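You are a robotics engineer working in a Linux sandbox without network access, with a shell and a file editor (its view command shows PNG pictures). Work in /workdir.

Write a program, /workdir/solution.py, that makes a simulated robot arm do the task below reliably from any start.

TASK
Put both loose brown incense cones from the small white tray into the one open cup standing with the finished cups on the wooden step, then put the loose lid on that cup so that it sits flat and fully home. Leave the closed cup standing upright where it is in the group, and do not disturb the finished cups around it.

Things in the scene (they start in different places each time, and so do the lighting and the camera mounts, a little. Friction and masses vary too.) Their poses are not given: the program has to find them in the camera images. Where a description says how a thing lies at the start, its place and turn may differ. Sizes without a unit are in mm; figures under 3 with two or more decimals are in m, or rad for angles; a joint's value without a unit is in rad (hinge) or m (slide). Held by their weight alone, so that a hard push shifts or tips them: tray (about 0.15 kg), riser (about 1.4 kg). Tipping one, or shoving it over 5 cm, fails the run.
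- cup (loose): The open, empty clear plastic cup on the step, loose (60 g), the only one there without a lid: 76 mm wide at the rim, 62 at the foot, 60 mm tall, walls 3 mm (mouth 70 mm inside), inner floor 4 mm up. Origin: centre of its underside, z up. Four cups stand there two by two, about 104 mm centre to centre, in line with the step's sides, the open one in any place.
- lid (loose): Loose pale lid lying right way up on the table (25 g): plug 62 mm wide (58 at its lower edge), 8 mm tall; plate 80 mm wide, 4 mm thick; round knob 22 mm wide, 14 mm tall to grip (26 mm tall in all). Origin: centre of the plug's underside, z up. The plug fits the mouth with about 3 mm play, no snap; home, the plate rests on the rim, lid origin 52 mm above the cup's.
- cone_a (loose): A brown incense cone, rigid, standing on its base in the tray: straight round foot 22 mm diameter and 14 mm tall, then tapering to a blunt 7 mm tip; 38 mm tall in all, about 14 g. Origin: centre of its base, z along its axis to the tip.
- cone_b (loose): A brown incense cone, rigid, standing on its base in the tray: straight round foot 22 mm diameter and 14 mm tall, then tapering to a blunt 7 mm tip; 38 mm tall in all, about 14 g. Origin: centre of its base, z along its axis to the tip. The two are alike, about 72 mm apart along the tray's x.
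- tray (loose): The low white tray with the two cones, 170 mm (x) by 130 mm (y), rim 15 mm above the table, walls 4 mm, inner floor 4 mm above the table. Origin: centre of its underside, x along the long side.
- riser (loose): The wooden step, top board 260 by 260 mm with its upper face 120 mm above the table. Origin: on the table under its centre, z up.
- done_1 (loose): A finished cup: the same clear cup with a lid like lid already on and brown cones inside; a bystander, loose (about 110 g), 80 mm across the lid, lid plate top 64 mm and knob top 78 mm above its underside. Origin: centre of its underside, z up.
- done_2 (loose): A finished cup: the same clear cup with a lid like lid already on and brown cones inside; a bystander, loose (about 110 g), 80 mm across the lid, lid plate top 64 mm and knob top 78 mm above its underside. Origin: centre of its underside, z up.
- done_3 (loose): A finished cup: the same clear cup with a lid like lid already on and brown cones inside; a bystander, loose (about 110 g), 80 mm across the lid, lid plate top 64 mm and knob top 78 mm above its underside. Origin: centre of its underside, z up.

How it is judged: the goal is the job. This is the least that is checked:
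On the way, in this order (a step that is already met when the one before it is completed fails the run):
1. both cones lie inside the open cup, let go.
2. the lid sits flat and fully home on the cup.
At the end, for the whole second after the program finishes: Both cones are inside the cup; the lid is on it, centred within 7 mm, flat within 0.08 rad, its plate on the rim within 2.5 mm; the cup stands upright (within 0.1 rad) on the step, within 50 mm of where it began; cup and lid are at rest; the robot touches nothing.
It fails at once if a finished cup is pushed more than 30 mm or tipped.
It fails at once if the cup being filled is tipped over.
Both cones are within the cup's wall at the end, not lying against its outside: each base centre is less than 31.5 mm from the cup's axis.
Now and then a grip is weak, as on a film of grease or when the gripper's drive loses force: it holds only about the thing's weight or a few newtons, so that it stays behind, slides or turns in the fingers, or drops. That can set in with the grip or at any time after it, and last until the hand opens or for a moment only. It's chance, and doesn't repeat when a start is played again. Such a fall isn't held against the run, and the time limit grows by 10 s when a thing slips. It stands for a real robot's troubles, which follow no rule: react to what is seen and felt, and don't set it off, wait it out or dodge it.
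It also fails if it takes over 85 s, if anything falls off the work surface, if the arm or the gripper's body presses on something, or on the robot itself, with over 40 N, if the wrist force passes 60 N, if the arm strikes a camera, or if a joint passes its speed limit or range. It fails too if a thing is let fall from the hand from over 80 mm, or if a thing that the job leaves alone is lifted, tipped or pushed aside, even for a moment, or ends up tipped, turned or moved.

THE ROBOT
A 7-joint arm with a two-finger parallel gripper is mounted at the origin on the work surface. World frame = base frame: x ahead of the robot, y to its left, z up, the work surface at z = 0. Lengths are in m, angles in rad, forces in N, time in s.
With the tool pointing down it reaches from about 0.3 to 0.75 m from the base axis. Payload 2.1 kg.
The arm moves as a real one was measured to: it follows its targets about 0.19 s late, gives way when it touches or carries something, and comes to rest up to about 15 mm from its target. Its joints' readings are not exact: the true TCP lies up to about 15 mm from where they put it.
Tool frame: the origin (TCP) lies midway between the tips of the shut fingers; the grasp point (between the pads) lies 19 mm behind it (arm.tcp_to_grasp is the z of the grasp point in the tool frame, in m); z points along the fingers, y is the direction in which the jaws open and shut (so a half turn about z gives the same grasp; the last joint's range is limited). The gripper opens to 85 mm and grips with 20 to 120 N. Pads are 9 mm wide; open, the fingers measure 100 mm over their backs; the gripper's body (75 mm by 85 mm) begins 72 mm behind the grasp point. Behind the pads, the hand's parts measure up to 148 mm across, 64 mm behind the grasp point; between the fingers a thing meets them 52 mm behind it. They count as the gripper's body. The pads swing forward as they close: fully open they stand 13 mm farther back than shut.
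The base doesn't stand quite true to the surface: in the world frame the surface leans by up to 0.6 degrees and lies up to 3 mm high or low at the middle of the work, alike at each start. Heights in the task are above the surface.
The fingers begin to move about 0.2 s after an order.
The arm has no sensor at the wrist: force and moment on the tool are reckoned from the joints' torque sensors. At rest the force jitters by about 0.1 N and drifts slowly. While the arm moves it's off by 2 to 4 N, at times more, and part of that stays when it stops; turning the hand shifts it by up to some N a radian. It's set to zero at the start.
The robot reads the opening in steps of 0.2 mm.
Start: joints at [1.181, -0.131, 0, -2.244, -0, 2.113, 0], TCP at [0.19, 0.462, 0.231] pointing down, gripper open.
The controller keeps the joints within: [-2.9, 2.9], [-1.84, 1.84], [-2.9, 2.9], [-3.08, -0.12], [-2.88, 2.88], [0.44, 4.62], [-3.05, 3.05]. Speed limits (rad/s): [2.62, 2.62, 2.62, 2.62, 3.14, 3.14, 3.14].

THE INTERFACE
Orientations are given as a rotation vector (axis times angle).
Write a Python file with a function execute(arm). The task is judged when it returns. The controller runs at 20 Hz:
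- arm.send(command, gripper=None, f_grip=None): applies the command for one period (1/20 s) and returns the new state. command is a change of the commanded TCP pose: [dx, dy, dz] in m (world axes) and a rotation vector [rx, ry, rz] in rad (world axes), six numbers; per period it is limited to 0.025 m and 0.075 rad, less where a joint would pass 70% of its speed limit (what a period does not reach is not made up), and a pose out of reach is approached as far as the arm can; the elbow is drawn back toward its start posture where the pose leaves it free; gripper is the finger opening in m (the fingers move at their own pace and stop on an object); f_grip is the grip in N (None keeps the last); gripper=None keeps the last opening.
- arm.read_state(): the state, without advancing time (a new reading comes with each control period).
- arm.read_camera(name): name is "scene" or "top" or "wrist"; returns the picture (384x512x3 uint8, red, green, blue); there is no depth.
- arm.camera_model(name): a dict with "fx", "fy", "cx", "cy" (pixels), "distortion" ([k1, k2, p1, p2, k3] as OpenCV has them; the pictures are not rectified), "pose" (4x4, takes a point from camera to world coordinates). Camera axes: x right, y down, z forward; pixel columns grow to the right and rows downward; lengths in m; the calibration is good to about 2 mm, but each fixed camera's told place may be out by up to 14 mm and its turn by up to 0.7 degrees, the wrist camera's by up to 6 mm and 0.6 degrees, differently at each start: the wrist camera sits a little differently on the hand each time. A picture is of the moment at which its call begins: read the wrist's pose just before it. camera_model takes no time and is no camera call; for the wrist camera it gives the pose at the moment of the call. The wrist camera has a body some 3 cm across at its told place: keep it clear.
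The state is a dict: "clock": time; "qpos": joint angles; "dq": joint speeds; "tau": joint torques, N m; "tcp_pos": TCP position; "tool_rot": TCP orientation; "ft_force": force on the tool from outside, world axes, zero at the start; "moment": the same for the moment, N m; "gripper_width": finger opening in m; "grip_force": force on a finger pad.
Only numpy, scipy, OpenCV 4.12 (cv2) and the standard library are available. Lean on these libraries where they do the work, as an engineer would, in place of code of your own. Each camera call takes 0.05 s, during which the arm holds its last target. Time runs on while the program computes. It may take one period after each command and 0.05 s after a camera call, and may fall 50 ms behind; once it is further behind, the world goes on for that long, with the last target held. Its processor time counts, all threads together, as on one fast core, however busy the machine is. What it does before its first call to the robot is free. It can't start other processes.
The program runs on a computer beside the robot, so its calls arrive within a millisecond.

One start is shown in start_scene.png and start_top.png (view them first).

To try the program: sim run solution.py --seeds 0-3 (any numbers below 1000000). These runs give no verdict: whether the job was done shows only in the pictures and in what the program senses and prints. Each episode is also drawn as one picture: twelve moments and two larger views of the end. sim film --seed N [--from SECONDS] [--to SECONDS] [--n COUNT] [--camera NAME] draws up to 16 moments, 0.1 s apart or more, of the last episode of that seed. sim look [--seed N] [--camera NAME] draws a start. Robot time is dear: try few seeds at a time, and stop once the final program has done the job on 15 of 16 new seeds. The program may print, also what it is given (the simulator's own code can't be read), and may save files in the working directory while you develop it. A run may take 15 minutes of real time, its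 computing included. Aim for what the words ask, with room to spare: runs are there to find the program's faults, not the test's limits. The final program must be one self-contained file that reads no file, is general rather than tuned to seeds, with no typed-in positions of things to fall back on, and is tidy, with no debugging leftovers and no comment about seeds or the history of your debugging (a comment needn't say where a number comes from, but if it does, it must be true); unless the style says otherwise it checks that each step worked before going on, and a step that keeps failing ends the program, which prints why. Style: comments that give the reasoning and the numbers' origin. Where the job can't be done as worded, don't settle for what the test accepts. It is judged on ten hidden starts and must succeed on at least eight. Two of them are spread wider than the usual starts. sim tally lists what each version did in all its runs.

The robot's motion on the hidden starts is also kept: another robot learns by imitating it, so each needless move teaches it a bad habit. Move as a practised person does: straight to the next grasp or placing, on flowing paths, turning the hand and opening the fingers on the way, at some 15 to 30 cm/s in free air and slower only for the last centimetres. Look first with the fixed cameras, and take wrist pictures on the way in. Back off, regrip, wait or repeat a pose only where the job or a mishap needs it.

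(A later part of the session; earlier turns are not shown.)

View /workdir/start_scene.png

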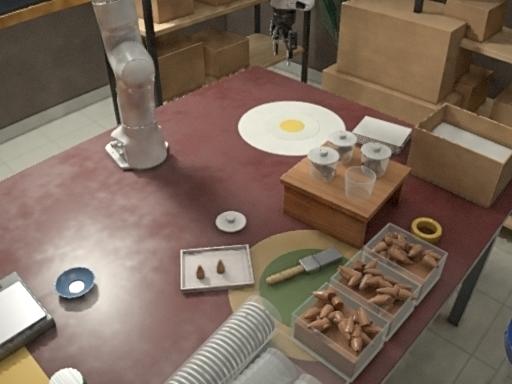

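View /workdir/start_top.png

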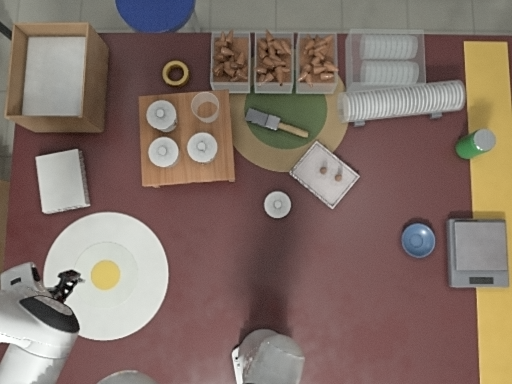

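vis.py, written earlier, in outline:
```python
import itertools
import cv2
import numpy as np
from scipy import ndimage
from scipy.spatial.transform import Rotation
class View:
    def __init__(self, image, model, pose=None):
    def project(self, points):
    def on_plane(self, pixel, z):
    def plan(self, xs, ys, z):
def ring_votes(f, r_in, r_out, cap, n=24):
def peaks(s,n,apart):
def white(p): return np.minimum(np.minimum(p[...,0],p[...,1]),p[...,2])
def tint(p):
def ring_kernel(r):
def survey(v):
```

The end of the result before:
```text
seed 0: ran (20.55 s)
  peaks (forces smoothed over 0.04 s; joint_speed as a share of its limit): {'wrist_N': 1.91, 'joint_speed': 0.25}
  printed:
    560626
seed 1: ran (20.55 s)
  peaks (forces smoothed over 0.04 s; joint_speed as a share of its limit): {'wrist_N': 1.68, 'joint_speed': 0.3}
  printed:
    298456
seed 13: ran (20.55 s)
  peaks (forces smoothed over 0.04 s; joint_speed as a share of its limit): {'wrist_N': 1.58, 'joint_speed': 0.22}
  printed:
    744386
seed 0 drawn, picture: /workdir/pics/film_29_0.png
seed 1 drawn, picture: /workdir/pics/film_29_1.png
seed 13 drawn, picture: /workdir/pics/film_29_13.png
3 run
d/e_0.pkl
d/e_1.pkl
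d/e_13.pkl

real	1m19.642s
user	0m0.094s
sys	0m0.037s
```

```bash
cd /workdir; cat > t2.py <<'E'
from vis import *
import pickle
np.set_printoptions(precision=1,suppress=True,linewidth=200)
for s in (0,13):
    D=pickle.load(open(f'd/e_{s}.pkl','rb'))
    P=D['pics']; print([p[0] for p in P])
    ims=[]
    for tag,st,m,im in P[:24]:
        im=im[:,:,::-1].copy(); cv2.putText(im,tag+' %.3f'%st['tcp_pos'][2],(5,20),0,.6,(0,255,255),2); ims.append(im)
    ims=ims[1:5]+ims[6:]
    ims+= [ims[0]*0]*(24-len(ims))
    cv2.imwrite(f'pics/w{s}.png',np.vstack([np.hstack(ims[i:i+4]) for i in range(0,20,4)]))
D=pickle.load(open(f'd/e_0.pkl','rb'))
for c,y,st in D['log'][::4]:
    R=Rotation.from_rotvec(st['tool_rot']).as_matrix()
    print('%.2f'%st['clock'],c*1e3,(st['tcp_pos']-c)*1e3,np.degrees([R[0,2],R[1,2],np.arctan2(R[1,0],R[0,0])-y]),st['ft_force'],'%.4f'%st['gripper_width'])
E
python3 t2.py
```

View /workdir/pics/w0.png

```text
['conehim', 'conehim', 'conehim', 'conehim', 'conehim', 'conehim', 'conehim', 'cone10m', 'cone10m', 'cone10m', 'cone10m', 'cone10m', 'cone10', 'cone6', 'cup28m', 'cup28m', 'cup28m', 'cup28m', 'cup28', 'cup22m', 'cup22m', 'cup22m', 'cup22', 'scene', 'lid10m', 'lid10m', 'lid10m', 'lid10m', 'lid10', 'lid5']
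['conehim', 'conehim', 'conehim', 'conehim', 'conehim', 'conehim', 'conehim', 'cone10m', 'cone10m', 'cone10m', 'cone10m', 'cone10m', 'cone10', 'cone6', 'cup28m', 'cup28m', 'cup28m', 'cup28m', 'cup28', 'cup22m', 'cup22m', 'cup22m', 'cup22', 'scene', 'lid10m', 'lid10m', 'lid10m', 'lid10m', 'lid10', 'lid5']
0.10 [190.  462.4 231.2] [-0.  0.  0.] [-0. -0.  0.] [ 0.  -0.1  0.1] 0.0855
0.30 [191.  460.4 231.3] [-1.1  2.1 -0.1] [-0.  -0.   0.3] [-0.1 -0.2 -0.2] 0.0795
0.50 [195.6 451.5 231.5] [-5.  10.2 -0.8] [-0.  -0.1  1.4] [-0.4 -0.4 -0.6] 0.0494
0.75 [205.2 432.5 232.1] [-7.2 21.  -4.5] [-0.3 -0.4  2.8] [ 0.   1.5 -1.2] 0.0450
0.95 [220.8 402.  233. ] [-12.3  35.7  -6. ] [-0.5 -0.5  4.6] [-0.2  0.2 -0.5] 0.0450
1.20 [242.3 359.9 234.3] [-10.7  39.5  -5.7] [-0.8 -0.3  4.7] [ 1.9  0.6 -1.2] 0.0450
1.40 [269.1 307.6 235.8] [-17.9  56.1  -5.3] [-0.8 -0.   7. ] [ 0.8  2.5 -1.7] 0.0450
1.60 [299.9 247.2 237.6] [-20.6  64.9  -5.7] [-0.7 -0.2  8.3] [ 2.3  1.4 -1.8] 0.0450
1.85 [333.3 181.8 239.6] [-16.7  56.1  -4. ] [-0.7  0.2  7.7] [ 3.3 -1.6 -0.7] 0.0450
2.05 [367.6 114.6 241.6] [-24.2  66.2  -3.9] [-0.4  0.3  9.2] [ 4.1 -1.7 -0.9] 0.0450
2.30 [401.1  49.2 243.6] [-21.9  45.4  -5.3] [-0.1  0.7  6.1] [ 4.7 -3.5 -1. ] 0.0450
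2.50 [431.9 -11.2 245.4] [-33.4  55.4  -3.2] [0.2 1.2 7. ] [ 4.9 -3.9 -2. ] 0.0450
2.70 [458.6 -63.5 246.9] [-35.3  52.1  -0.6] [0.4 0.9 6.3] [ 4.7 -5.4 -1.7] 0.0450
2.95 [ 480.1 -105.6  248.2] [-28.9  31.1  -0.2] [ 0.2 -0.2  4.3] [ 5.9 -6.   0.6] 0.0450
3.15 [ 495.7 -136.1  249.1] [-26.3  29.9  -0.7] [ 0.  -0.3  3.6] [ 5.3 -7.5 -1.4] 0.0450
3.40 [ 505.4 -155.1  249.7] [-16.   13.   -1.2] [ 0.1 -0.5  1.4] [ 4.4 -7.6 -0.2] 0.0450
3.60 [ 510.  -163.9  249.9] [-11.3   6.5  -2.8] [ 0.1 -0.7  0.6] [ 4.7 -7.7 -1.6] 0.0450
3.80 [ 511. -166.  250.] [-6.4  1.  -3. ] [ 0.1 -0.8 -0.2] [ 5.1 -8.2 -1. ] 0.0450
4.05 [ 511.  -166.   247.6] [-3.8 -1.3 -0.8] [ 0.1 -0.9 -0.5] [ 4.5 -7.2 -0.6] 0.0450
4.30 [ 511.  -166.   227.2] [-4.3 -0.9 15.8] [-0.3 -0.8 -0.6] [ 6.  -7.5 -1.4] 0.0450
4.50 [ 511.  -166.   186.7] [-3.2 -1.3 40.7] [-0.6 -0.8 -0.6] [ 5.6 -8.5  1.2] 0.0450
4.75 [ 511.  -166.   141.3] [-3.4 -0.9 38.4] [-1.  -0.7 -0.5] [ 5.5 -8.6 -1.5] 0.0450
5.00 [ 511.  -166.   109.7] [-3.8 -0.4 21.7] [-1.  -0.7 -0.4] [ 4.3 -7.9 -2.1] 0.0450
5.20 [ 511.  -166.   100.1] [-4.3 -0.8  6.9] [-1.3 -0.7 -0.4] [ 4.1 -8.6 -0.6] 0.0450
5.45 [ 511. -166.  100.] [-3.4 -1.3 -1. ] [-1.2 -0.7 -0.5] [ 5.1 -7.7 -0.6] 0.0450
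5.70 [ 511. -166.  100.] [-2.9 -1.  -1.3] [-1.1 -0.6 -0.5] [ 5.1 -8.  -1.1] 0.0450
5.95 [ 511.  -166.    99.8] [-2.7 -0.5 -1.4] [-1.1 -0.4 -0.5] [ 5.7 -8.2 -1.1] 0.0450
6.15 [ 511.  -166.    86.1] [-2.2 -0.2 12. ] [-1.  -0.3 -0.5] [ 5.8 -7.6 -1. ] 0.0450
6.35 [ 511.  -166.    64.1] [-2.  -0.5 24.7] [-0.7 -0.4 -0.5] [ 6.1 -7.   0.2] 0.0450
6.55 [ 511. -166.   60.] [-4.  -0.6  7.4] [-1.  -0.6 -0.4] [ 4.6 -7.8 -1.3] 0.0450
6.75 [ 511. -166.   60.] [-4.4 -0.6 -2. ] [-1.2 -0.6 -0.4] [ 5.2 -6.4 -1.2] 0.0450
6.95 [ 511. -166.   60.] [-3.9 -0.4 -2.1] [-1.1 -0.5 -0.4] [ 4.6 -6.4 -0.7] 0.0450
7.20 [ 511.  -166.    60.1] [-3.7  0.  -2.4] [-1.  -0.3 -0.5] [ 4.7 -6.  -1. ] 0.0450
7.40 [ 511.  -166.    69.4] [ -3.6   0.4 -11.9] [-1.  -0.2 -0.5] [ 5.  -6.8 -1.2] 0.0391
7.60 [ 511.  -166.   102.4] [ -0.4   0.  -39.5] [-0.4 -0.2 -0.5] [ 6.5 -6.9 -2.4] 0.0220
7.80 [ 511.  -166.   155.3] [  4.    0.8 -63.1] [-0.   0.2 -0.5] [ 5.3 -7.7 -2. ] 0.0220
8.00 [ 511.  -166.   212.9] [  7.1   1.1 -64.9] [ 0.3  0.5 -0. ] [ 5.1 -7.3 -0.3] 0.0220
8.20 [ 511.  -166.   257.2] [  6.4   1.7 -47.1] [0.7 0.7 0.4] [ 5.2 -7.9  0.8] 0.0220
8.40 [ 511.  -166.   277.7] [  4.    2.4 -21.5] [1.  0.7 0.6] [ 4.1 -6.7  0.4] 0.0220
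8.60 [ 511.  -165.9  280. ] [ 3.   2.6 -4.8] [1.1 0.7 0.6] [ 5.6 -7.8 -0.5] 0.0220
8.80 [ 510.9 -159.5  280. ] [ 2.4 -3.3 -3.9] [0.9 0.8 0. ] [ 5.5 -7.8 -1.1] 0.0220
9.00 [ 510.6 -133.5  280. ] [  4.  -22.4  -4.1] [ 0.7  0.8 -1.9] [ 4.3 -9.1  0.1] 0.0220
9.25 [510.1 -83.  280. ] [  9.8 -39.9  -4.9] [ 0.3  0.7 -3.5] [ 5.5 -7.5  0. ] 0.0220
9.45 [509.2 -10.7 280. ] [ 11.8 -67.4  -5. ] [ 0.1  0.6 -6.1] [ 5.4 -8.1 -0.5] 0.0220
9.65 [508.3  75.5 280. ] [ 11.9 -79.1  -4. ] [-0.   0.1 -7.3] [ 4.6 -7.8 -0.1] 0.0220
9.90 [507.2 164.7 280. ] [  2.9 -65.2  -4. ] [ 0.  -0.4 -6.3] [ 4.6 -4.   0.4] 0.0220
10.10 [506.3 245.2 280. ] [ -4.7 -75.4  -1.6] [ 0.5 -0.4 -6.8] [ 5.1 -3.4  1.8] 0.0220
10.30 [505.6 307.3 280. ] [ -8.8 -57.   -0.1] [ 0.9  0.6 -5.4] [ 4.5 -1.6  0.4] 0.0220
10.55 [505.2 345.5 280. ] [ -9.6 -29.9  -2.6] [ 0.5  0.9 -2.8] [ 2.7 -1.3 -0. ] 0.0220
10.75 [505.  360.5 280. ] [ -6.9 -15.8  -3.3] [ 0.3  0.9 -1.5] [ 2.3 -1.1 -0.3] 0.0220
11.00 [505. 362. 280.] [-5.5  0.4 -4.1] [ 0.   1.  -0.1] [ 3.4 -0.6 -2. ] 0.0220
11.20 [505. 362. 280.] [-3.2  0.2 -3.9] [ 0.   0.9 -0.2] [ 2.4 -1.6 -2.2] 0.0220
11.40 [505. 362. 280.] [-1.9 -0.8 -3.5] [ 0.2  0.7 -0.4] [ 1.5 -1.7 -1.9] 0.0220
11.65 [505.  362.  277.1] [-1.6 -0.9 -0.8] [ 0.3  0.6 -0.4] [ 1.7 -1.2 -1.7] 0.0220
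11.85 [505. 362. 257.] [-1.5 -1.5 17. ] [ 0.2  0.3 -0.4] [ 2.8 -1.8 -1.4] 0.0220
12.10 [505.  362.  230.8] [-2.  -1.9 22.8] [-0.6 -0.2 -0.4] [ 3.  -1.6 -0. ] 0.0220
12.30 [505.  362.  220.1] [-1.7 -1.5 10.3] [-0.8 -0.2 -0.4] [ 2.1 -0.5 -1.3] 0.0220
12.55 [505. 362. 220.] [-1.8 -1.8 -2.4] [-1.  -0.4 -0.4] [ 3.9 -1.3 -0.8] 0.0220
12.75 [505. 362. 220.] [-1.2 -1.7 -2.5] [-0.8 -0.4 -0.4] [ 3.8 -0.8 -0.4] 0.0220
13.00 [505. 362. 220.] [-0.8 -2.1 -2.7] [-0.7 -0.6 -0.4] [ 4.4 -1.2 -0.4] 0.0220
13.30 [505.  362.  226.2] [-0.4 -2.5 -9.2] [-0.6 -0.7 -0.5] [ 4.  -1.7 -0.5] 0.0220
13.50 [505.  362.  259.2] [  1.5  -1.7 -38. ] [-0.2 -0.6 -0.5] [ 2.6 -0.6 -1.1] 0.0430
13.70 [505.  362.  279.7] [  4.4  -1.  -30.4] [ 0.5 -0.5 -0.6] [ 3.3 -1.9 -1. ] 0.0450
13.90 [505.1 361.  279.9] [ 4.5 -0.5 -4.5] [ 1.1 -0.3 -0.6] [1.7 0.3 1.2] 0.0450
14.10 [506.6 351.2 279.1] [ 2.9  7.6 -1.5] [ 1.  -0.4  0.2] [ 1.4 -0.3  0.1] 0.0450
14.30 [510.3 326.3 276.9] [ 3.8 23.8 -0.9] [ 0.9 -0.6  1.6] [ 2.1 -0.9 -0.3] 0.0450
14.50 [516.3 285.7 273.4] [ 3.2 39.7 -2.1] [ 0.3 -1.2  3.2] [ 2.9 -0.1  0.2] 0.0450
14.70 [524.1 233.1 268.8] [ 2.2 48.8 -0.2] [-0.4 -1.7  4.3] [ 3.2 -1.6 -1.2] 0.0450
14.90 [532.7 174.8 263.7] [ 2.4 50.8  1.7] [-0.6 -1.8  4.7] [ 4.1 -2.4 -0.8] 0.0450
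15.10 [541.  118.5 258.8] [ 1.6 46.   1.9] [-0.7 -1.8  4.5] [ 3.9 -2.7 -0.5] 0.0450
15.30 [548.   71.2 254.7] [ 0.2 35.9  1.1] [-0.9 -1.7  3.7] [ 5.3 -5.3 -0.9] 0.0450
15.50 [552.9  38.2 251.8] [-0.5 22.6 -0.2] [-0.9 -1.5  2.5] [ 4.4 -5.4 -0.7] 0.0450
15.70 [555.4  21.2 250.4] [-0.7  8.8 -1. ] [-1.  -1.4  1. ] [ 6.1 -4.   0.1] 0.0450
15.90 [556.  17. 250.] [-0.4 -1.2 -1. ] [-0.9 -1.3 -0.1] [ 4.1 -4.4 -0.9] 0.0450
16.10 [556.   17.  247.6] [-0.2 -4.4  1.4] [-0.9 -1.3 -0.5] [ 4.8 -3.7 -0.7] 0.0450
16.30 [556.   17.  227.2] [-0.3 -3.7 19. ] [-0.8 -1.2 -0.4] [ 4.7 -4.6  0. ] 0.0450
16.55 [556.   17.  186.7] [-1.8 -3.2 36.2] [-0.6 -1.1 -0.4] [ 5.9 -4.1 -0. ] 0.0450
16.75 [556.   17.  141.3] [-1.7 -2.8 45.5] [-0.5 -1.1 -0.5] [ 4.7 -4.8 -0.6] 0.0450
17.00 [556.   17.  109.7] [-3.7 -2.9 22.8] [-0.9 -1.1 -0.5] [ 5.5 -6.2 -1. ] 0.0450
17.20 [556.   17.  100.1] [-3.3 -2.9  7.6] [-0.9 -1.1 -0.5] [ 4.9 -5.1 -2. ] 0.0450
17.45 [556.  17. 100.] [-2.7 -3.  -1.5] [-0.9 -1.1 -0.5] [ 4.9 -7.1 -1.3] 0.0450
17.65 [556.  17. 100.] [-2.2 -2.8 -1.5] [-0.8 -1.  -0.5] [ 4.5 -7.6 -2.5] 0.0450
17.95 [556.   17.   99.8] [-2.1 -2.5 -1.4] [-0.8 -0.9 -0.5] [ 4.5 -6.7 -2. ] 0.0450
18.15 [556.   17.   87.7] [-1.9 -2.3 10.7] [-0.8 -0.9 -0.5] [ 5.  -6.5 -1.5] 0.0450
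18.35 [556.   17.   62.3] [-1.7 -2.2 27.6] [-0.5 -0.9 -0.5] [ 5.  -7.  -0.8] 0.0450
18.55 [556.   17.   50.2] [-3.3 -2.5 15.4] [-0.6 -1.  -0.4] [ 4.9 -4.7 -0.4] 0.0450
18.75 [556.  17.  50.] [-4.2 -2.7 -1.2] [-0.9 -1.  -0.4] [ 3.9 -5.3 -2.4] 0.0450
18.95 [556.  17.  50.] [-3.8 -2.6 -2.5] [-0.9 -1.  -0.4] [ 5.6 -5.7 -1.3] 0.0450
19.15 [556.  17.  50.] [-3.6 -2.4 -2.5] [-0.8 -0.9 -0.4] [ 5.9 -5.7 -1.4] 0.0450
```

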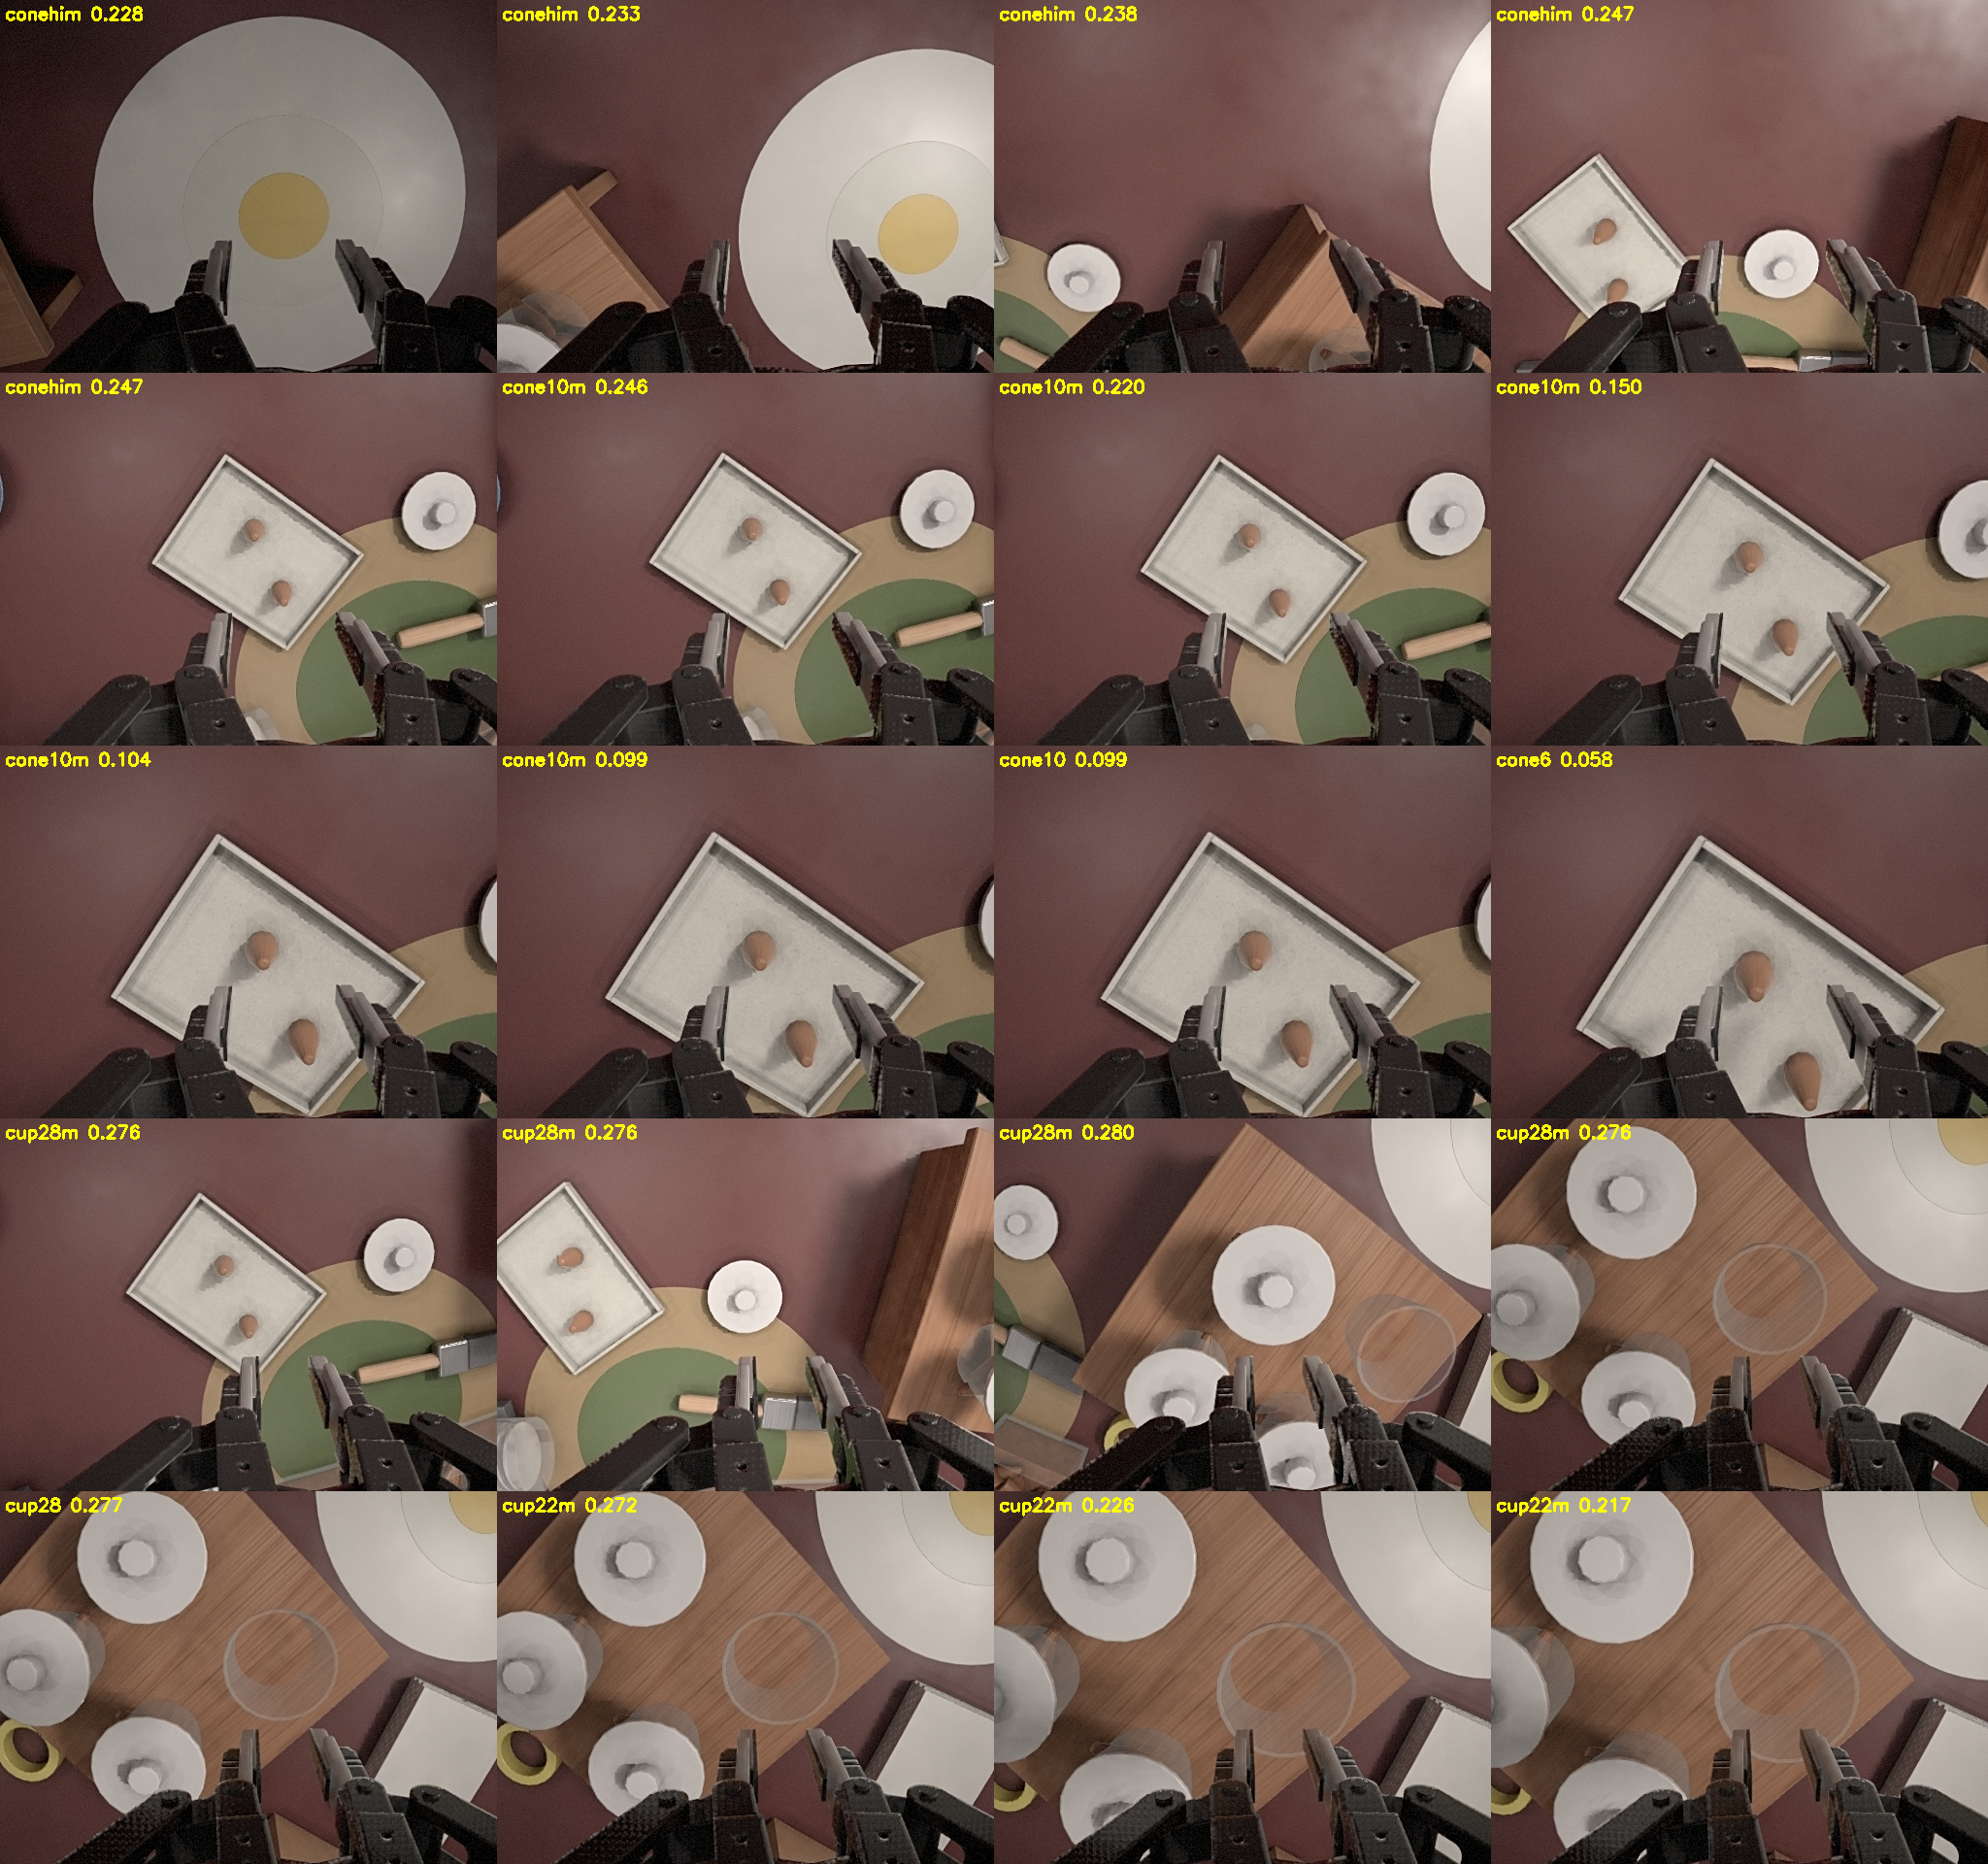

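```bash
cd /workdir; cat > t3.py <<'E'
from vis import *
import pickle
def z(im,x,y,w,h,k): return cv2.resize(im[y:y+h,x:x+w],None,fx=k,fy=k,interpolation=cv2.INTER_CUBIC)
rows=[]
for s in (0,13):
    P={p[0]:p for p in pickle.load(open(f'd/e_{s}.pkl','rb'))['pics']}
    rows.append(np.hstack([z(P['cone6'][3],190,190,200,160,3),z(P['cup22'][3],200,110,200,160,3),z(P['lid5'][3],180,130,200,160,3)]))
r=[]
for s in (0,5,13):
    im=pickle.load(open(f'd/s{s:03d}.pkl','rb'))['wrist'][1]
    im=np.clip(im*1.8,0,255).astype(np.uint8)
    r.append(np.hstack([z(im,150,235,50,80,6),z(im,385,235,50,80,6)]))
rows.append(np.hstack(r))
cv2.imwrite('pics/a.png',np.vstack(rows)[:,:,::-1])
E
python3 t3.py
```

View /workdir/pics/a.png

View /workdir/pics/film_29_1.png

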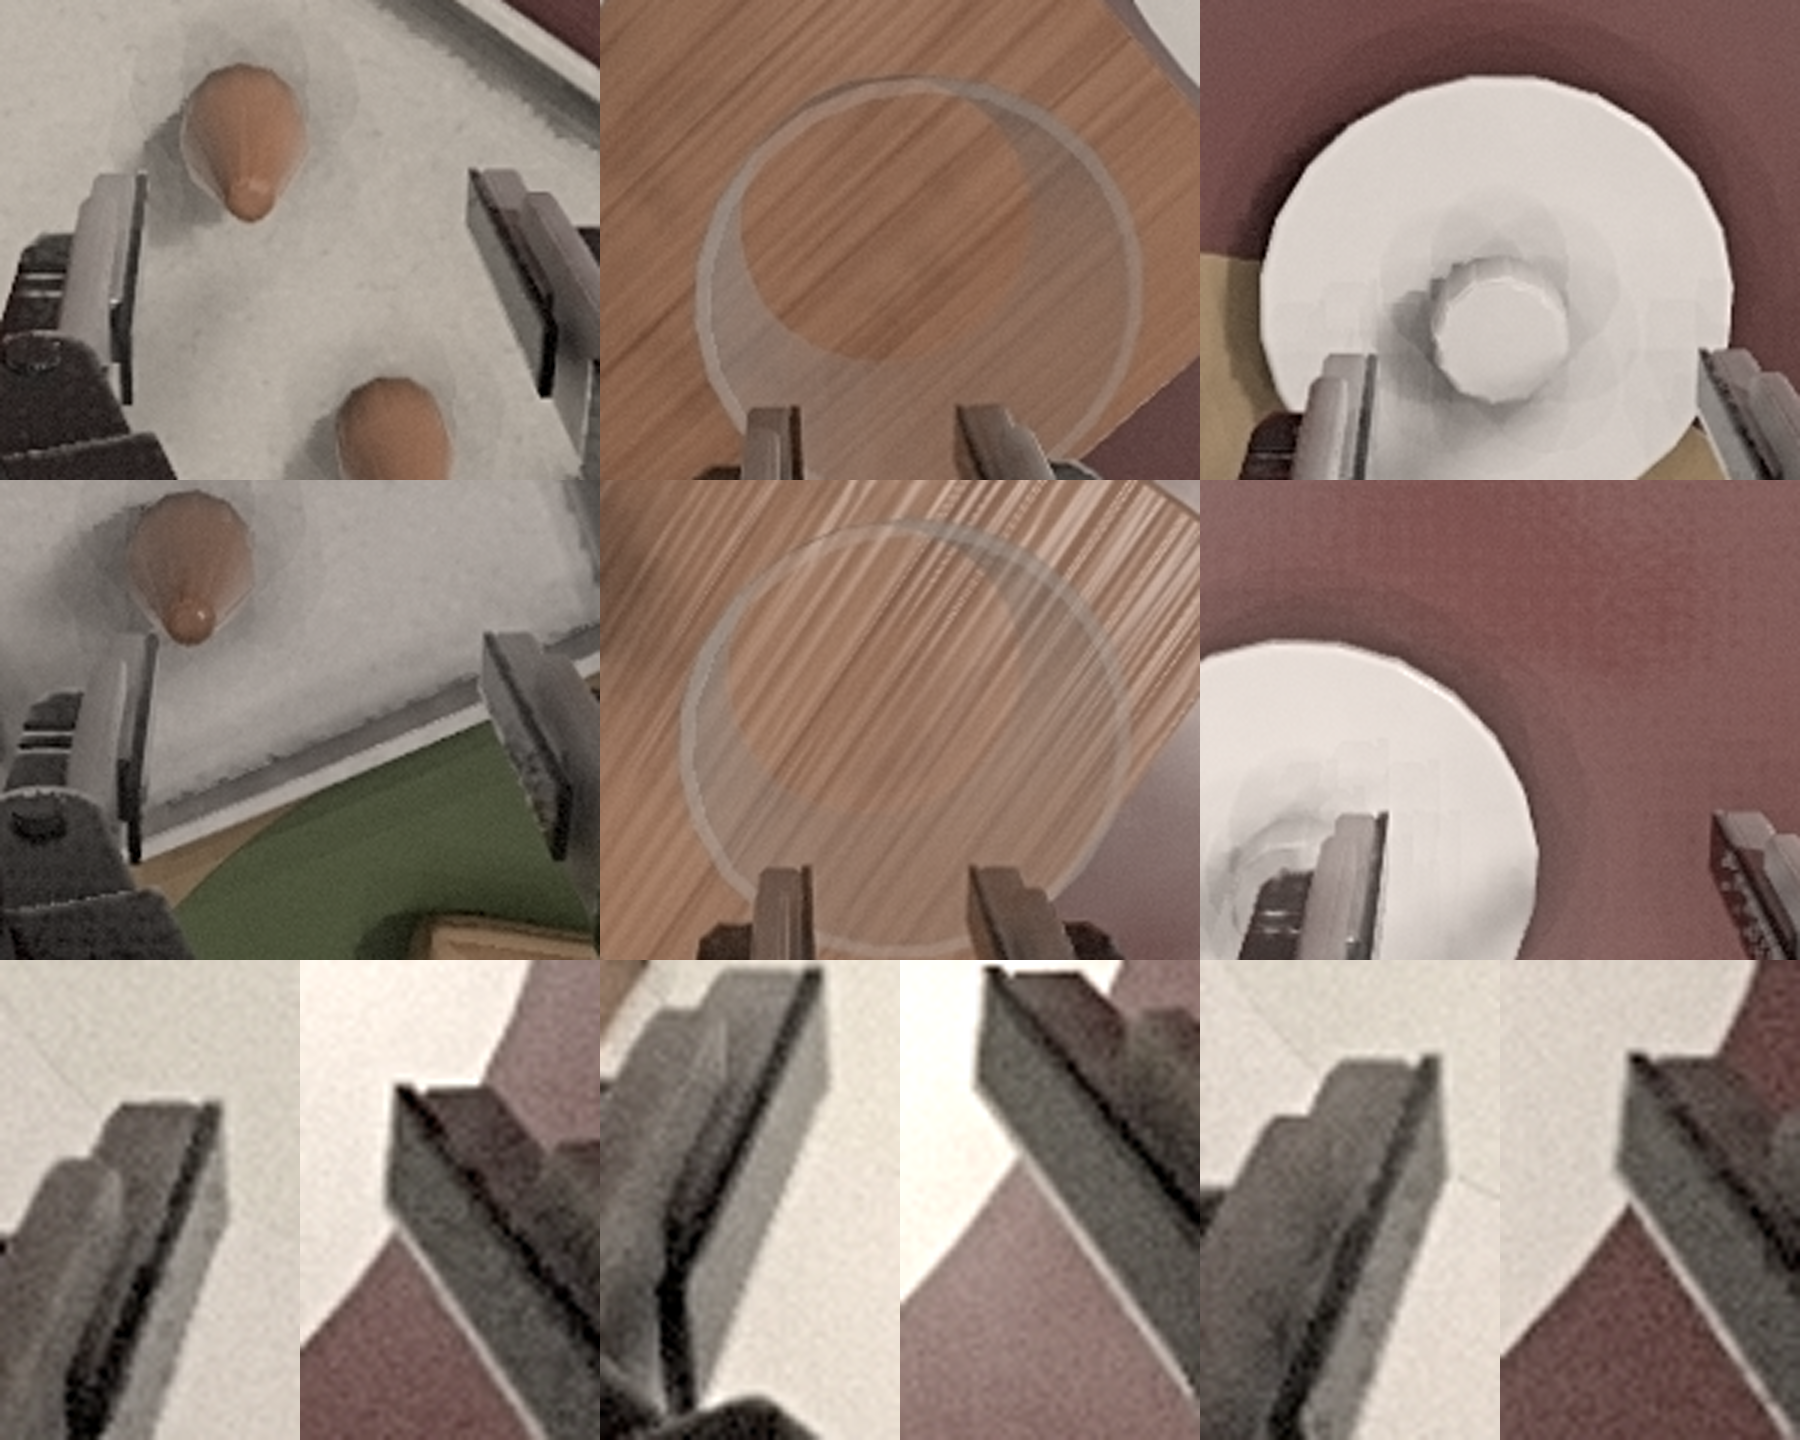

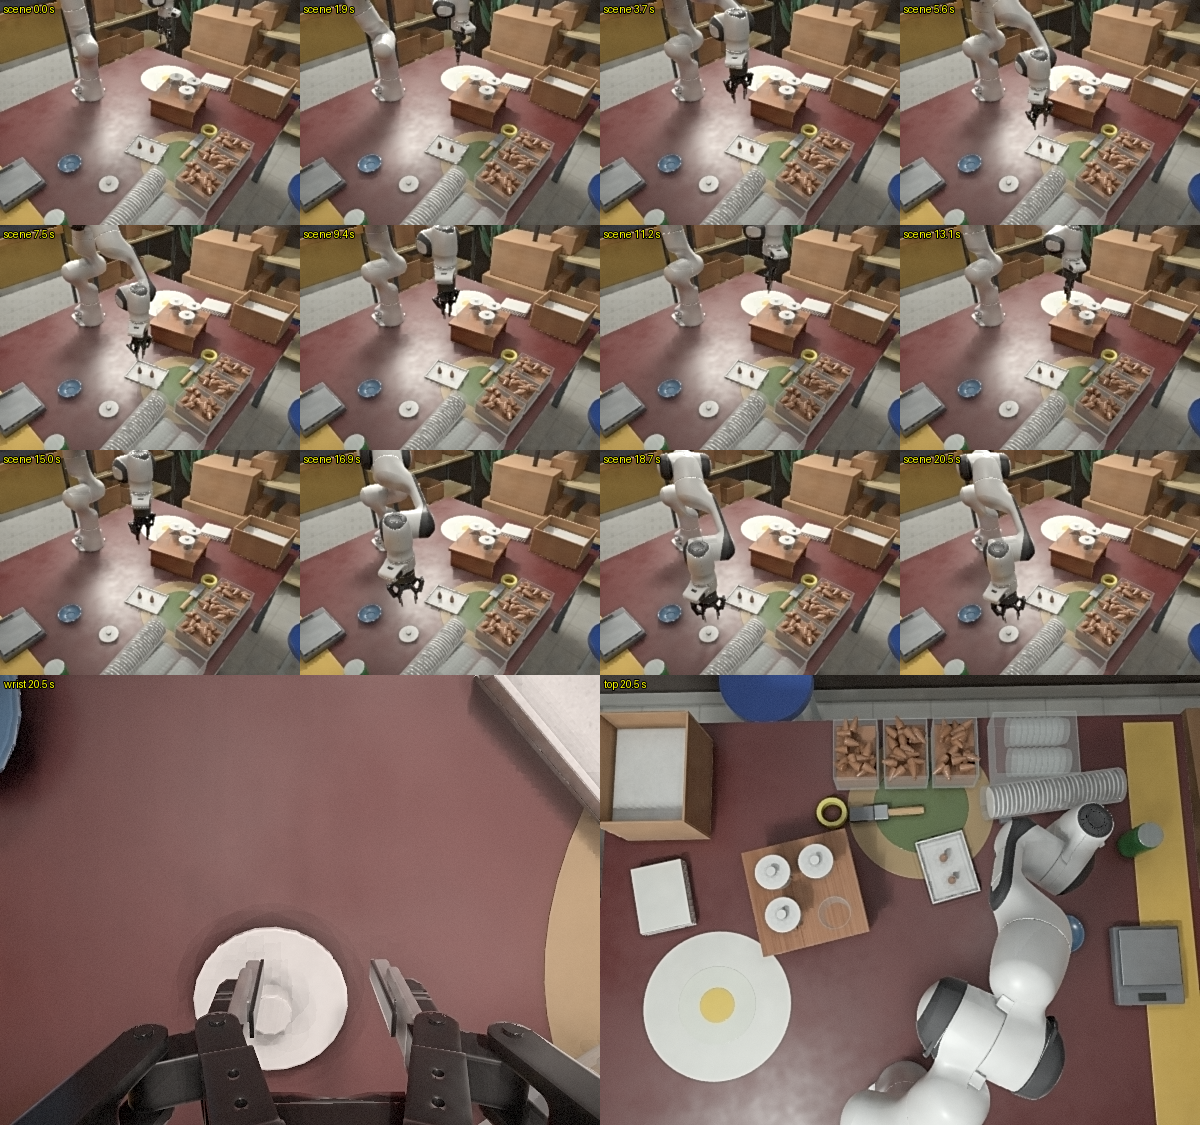

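```bash
cd /workdir; cat > fit.py <<'E'
from vis import *
def ring(r,z,n=24):
    a=np.arange(n)*2*np.pi/n
    return np.c_[r*np.cos(a),r*np.sin(a),np.full(n,z)]
def box(xs,ys,zs): return np.array(list(itertools.product(xs,ys,zs)),float)
CONE=np.vstack([ring(.011,0,16),ring(.011,.014,16),ring(.0035,.038,8)])
PLATE=np.vstack([ring(.0397,.008,40),ring(.0397,.012,40)])
RIM=ring(.0365,0,48)
TRAY=box((-.085,.085),(-.065,.065),(0,.015))
def place(pts,pose):
    return pts@Rotation.from_rotvec(pose[3:]).as_matrix().T+pose[:3]
def sample(view,uv,img=None):
    img=view.image if img is None else img
    return cv2.remap(img,uv.astype(np.float32),None,cv2.INTER_LINEAR,borderMode=cv2.BORDER_REPLICATE).astype(np.float32)
def outline(view,shape,pose,n):
    c=(place(shape,pose)-view.eye)@view.R
    flat=c[:,:2]/c[:,2:]
    idx=cv2.convexHull(flat.astype(np.float32)*1000,returnPoints=False)[:,0]
    idx=np.r_[idx,idx[0]]
    s=np.r_[0,np.cumsum(np.linalg.norm(np.diff(flat[idx],axis=0),axis=1))]
    at=(np.arange(n)+.5)/n*s[-1]; k=np.searchsorted(s,at)-1
    d=shape[idx[k+1]]-shape[idx[k]]
    return shape[idx[k]]+d*((at-s[k])/(s[k+1]-s[k]))[:,None], d/np.linalg.norm(d,axis=1)[:,None]
def pale_edge(i,m,o): return np.log((white(i)+10)/(white(o)+10))/0.3
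def brown_edge(i,m,o): return (tint(i)-tint(o))/0.08
def any_edge(i,m,o): return np.linalg.norm(i-o,axis=-1)/(i.sum(-1)+o.sum(-1)+30)/0.04
def clear_band(i,m,o): return (0.6*tint(o)+0.4*tint(i)-tint(m))/0.04
def trace(view,edges,pose):
    p,t=edges
    uv=view.project(place(p,pose)); d=view.project(place(p+1e-3*t,pose))-uv
    nrm=np.c_[d[:,1],-d[:,0]]/np.linalg.norm(d,axis=1)[:,None]
    J=np.stack([(view.project(place(p,pose+1e-4*e))-uv)/1e-4 for e in np.eye(6)],-1)
    return uv,nrm,J
def response(view,cue,uv,nrm,gap):
    return cue(sample(view,uv-gap*nrm),sample(view,uv),sample(view,uv+gap*nrm))
def search(view,edges,pose,cue,span,step,gap):
    uv,nrm,J=trace(view,edges,pose)
    g=np.arange(-span,span+step/2,step); d=np.stack(np.meshgrid(g,g),-1).reshape(-1,2)
    at=uv+np.einsum('nij,kj->kni',J[:,:,:2],d)
    s=(np.clip(response(view,cue,at,nrm,gap),-1,1)*seen(view,at)).mean(1)
    return pose+np.r_[d[s.argmax()],0,0,0,0],s.max()
def seen(view,uv):
    return cv2.remap(view.clear,uv.astype(np.float32),None,cv2.INTER_NEAREST)>0
def refine(view,edges,pose,cue,free,gap=1.0,reaches=(5,3,2)):
    pose=pose.copy()
    for reach in reaches:
        uv,nrm,J=trace(view,edges(pose),pose)
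        off=np.arange(-reach,reach+.1,.5)
        at=uv+off[:,None,None]*nrm
        r=response(view,cue,at,nrm,gap); r=cv2.GaussianBlur(r,(3,3),0)
        k=np.clip(r.argmax(0),1,len(off)-2); j=np.arange(len(k))
        a,b,c=r[k-1,j],r[k,j],r[k+1,j]
        e=off[k]+.5*np.clip(.5*(c-a)/np.maximum(2*b-a-c,1e-6),-1,1)
        vis=seen(view,at).all(0)
        w0=np.clip(b,0,1)*vis
        A=np.einsum('ni,nij->nj',nrm,J)[:,free]; x=np.zeros(len(free))
        for sc in (reach,reach/2,1,.7,.7):
            w=w0/(1+((e-A@x)/sc)**2)**2
            x=np.linalg.solve(A.T@(A*w[:,None])+np.eye(len(free))*1e2,A.T@(w*e))
        pose[free]+=x
    good=(np.abs(e-A@x)<1)&(w0>.25)
    view.dbg=(uv+e[:,None]*nrm,good,vis)
    return pose,good.mean(),vis.mean()
def tipz(w):
    y=0.055-(0.0855-w)/2; L=np.hypot(.055,.0375)
    return np.sqrt(L*L-y*y)-np.sqrt(L*L-(0.055-0.0855/2)**2)
def pad_edges(w,z):
    P=[];T=[]
    for s in (1,-1):
        y=s*w/2
        poly=np.array([[-.0045,y+s*.006,z],[-.0045,y,z],[.0045,y,z],[.0045,y,z-.022]])
        for a,b,n in zip(poly[:-1],poly[1:],(8,10,10)):
            u=np.linspace(.15,.85,n)[:,None]; P.append(a+(b-a)*u); T.append(np.tile(s*(b-a)/np.linalg.norm(b-a),(n,1)))
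    return np.vstack(P),np.vstack(T)
def tool(st):
    T=np.eye(4);T[:3,:3]=Rotation.from_rotvec(st['tool_rot']).as_matrix();T[:3,3]=st['tcp_pos'];return T
def calib(st,m,im,z):
    v=View(im,m,np.linalg.inv(tool(st))@m['pose']); v.clear=np.ones(im.shape[:2],np.uint8)
    E=pad_edges(st['gripper_width'],z)
    p,s=max((search(v,E,np.array([0,0,dz,0,0,0.]),pale_neg,.008,.0005,1.5) for dz in (-.006,-.003,0,.003,.006)),key=lambda r:r[1])
    p,q,_=refine(v,lambda p:E,p,pale_neg,[0,1,2],reaches=(3,2))
    return p[:3],s,q,v
def pale_neg(i,m,o): return np.log((o.sum(-1)+30)/(i.sum(-1)+30))/.5
def draw(v,im):
    for (x,y),g,s in zip(*v.dbg): cv2.circle(im,(int(x*16),int(y*16)),12,(0,255,0) if g else (255,0,0) if s else (0,0,255),-1,cv2.LINE_AA,4)
E
cat > t4.py <<'E'
from fit import *
import pickle,glob,time
np.set_printoptions(precision=1,suppress=True,linewidth=200)
print([tipz(w)*1e3 for w in (0,.022,.045,.0855)])
A=[];ims=[]
for f in sorted(glob.glob('d/s*.pkl')):
    D=pickle.load(open(f,'rb')); t=time.time()
    p,s,q,v=calib(D['state'],*D['wrist'],-.013); A.append(p)
    print(f,p*1e3,'%.2f %.2f %.3f'%(s,q,time.time()-t))
    im=D['wrist'][1].copy(); draw(v,im); ims.append(cv2.resize(np.hstack([im[235:325,140:210],im[235:325,380:450]]),None,fx=2,fy=2))
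print(np.mean(A,0)*1e3,np.std(A,0)*1e3)
cv2.imwrite('pics/a.png',np.vstack([np.hstack(ims[i:i+6]) for i in range(0,24,6)])[:,:,::-1])
for s in (0,1,13):
    for tag,st,m,im in pickle.load(open(f'd/e_{s}.pkl','rb'))['pics']:
        if tag in('cone10','cone6','cup22','lid5'):
            p,sc,q,v=calib(st,m,im,tipz(st['gripper_width'])*13/27.9); print(s,tag,p*1e3,'%.2f %.2f'%(sc,q))
# lag
from scipy.optimize import least_squares
from scipy.signal import lfilter
X=[]
for s in (0,1,13):
    L=pickle.load(open(f'd/e_{s}.pkl','rb'))['log']
    t=np.array([round(l[2]['clock']*20) for l in L]); c=np.array([l[0] for l in L]); y=np.array([l[2]['tcp_pos'] for l in L])
    C=c[np.searchsorted(t,np.arange(t[0],t[-1]+1),'right')-1]; X.append((C-c[0],t-t[0],y-c[0]))
def res(p): return np.concatenate([np.diff(lfilter([p[0],p[1],1-p[2]-p[3]-p[0]-p[1]],[1,-p[2],-p[3]],C,axis=0)[i]-y,axis=0).ravel() for C,i,y in X])
r=least_squares(res,[.1,.1,.5,0]); print(r.x.round(3).tolist(),r.fun.std()*1e3)
p=r.x; print(100*lfilter([p[0],p[1],1-p.sum()],[1,-p[2],-p[3]],np.ones(14)))
def res(p): return np.concatenate([np.diff(lfilter([p[0]],[1,p[0]-1],lfilter([p[1],1-p[1]],[1],lfilter([p[0]],[1,p[0]-1],C,axis=0),axis=0),axis=0)[i]-y,axis=0).ravel() for C,i,y in X])
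r=least_squares(res,[.3,.5]); print(r.x.round(3).tolist(),r.fun.std()*1e3)
E
python3 t4.py
```

View /workdir/pics/a.png

```text
[np.float64(0.0), np.float64(-3.055408288947757), np.float64(-8.65325767544857), np.float64(-27.930784039318993)]
d/s000.pkl [ 2.9 -1.4 -6.5] 0.72 0.68 0.089
d/s001.pkl [ 3.2  4.7 -3.8] 0.77 0.77 0.067
d/s002.pkl [ 4.9 -0.4 -2.7] 0.94 0.84 0.055
d/s003.pkl [-0.3  0.1 -7.6] 0.90 0.84 0.051
d/s004.pkl [-0.5  0.5  1.8] 0.62 0.70 0.073
d/s005.pkl [-3.7 -0.7 -1.2] 0.81 0.64 0.070
d/s006.pkl [ 1.  -1.2 -7.3] 0.62 0.68 0.069
d/s007.pkl [ 0.2  1.8 -6.2] 0.84 0.71 0.071
d/s008.pkl [ 2.1  2.5 -4.5] 0.91 0.73 0.068
d/s009.pkl [ 0.6 -1.7 -5. ] 0.84 0.71 0.072
d/s010.pkl [4.2 4.4 0.1] 0.82 0.71 0.071
d/s011.pkl [ 5.1 -1.3 -1.6] 0.74 0.84 0.075
d/s012.pkl [-1.8  1.  -6.5] 0.70 0.71 0.076
d/s013.pkl [ 0.7 -2.6 -6.1] 0.92 0.82 0.091
d/s014.pkl [ 2.5 -1.  -5.8] 0.67 0.71 0.070
d/s015.pkl [ 0.4  6.1 -6.5] 0.71 0.73 0.062
d/s016.pkl [ 4.2  1.4 -6. ] 0.68 0.75 0.049
d/s017.pkl [-2.7  1.3 -6.7] 0.79 0.68 0.060
d/s018.pkl [ 3.7 -0.2 -7.5] 0.63 0.68 0.058
d/s019.pkl [ 1.7  3.6 -3.1] 0.74 0.86 0.050
d/s020.pkl [ 0.7  0.5 -5.3] 0.73 0.77 0.048
d/s021.pkl [-1.   0.3 -4.9] 0.88 0.82 0.062
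d/s022.pkl [ 1.9 -0.6 -2.9] 0.82 0.71 0.060
d/s023.pkl [ 2.1 -0.  -8.6] 0.62 0.73 0.068
[ 1.3  0.7 -4.8] [2.3 2.1 2.5]
0 cone10 [ 1.7 -0.5 -7.8] 0.81 0.73
0 cone6 [ 2.4 -0.4 -6.1] 0.73 0.70
0 cup22 [ 4.3 -1.3 -2.6] 0.85 1.00
0 lid5 [ 2.6 -0.3 -6.3] 0.60 0.57
1 cone10 [ -0.2   5.7 -10. ] 0.61 0.75
1 cone6 [ -0.3   5.7 -10.7] 0.55 0.57
1 cup22 [ -5.4   4.7 -10.9] 0.42 0.46
1 lid5 [-5.4  4.7 -3. ] 0.43 0.39
13 cone10 [-1.7 -1.8 -2.9] 0.48 0.39
13 cone6 [-1.4 -1.8 -9. ] 0.46 0.59
13 cup22 [ 1.1 -2.9 -3.6] 0.91 1.00
13 lid5 [-1.  -1.8 -7.6] 0.74 0.75
[0.098, -0.254, 1.391, -0.567] 0.5324961382786898
[  9.8  -1.9   9.3  31.6  56.2  77.8  94.  104.2 109.2 110.5 109.3 107.1 104.5 102.3]
[0.457, -0.964] 0.6867679203801508
```

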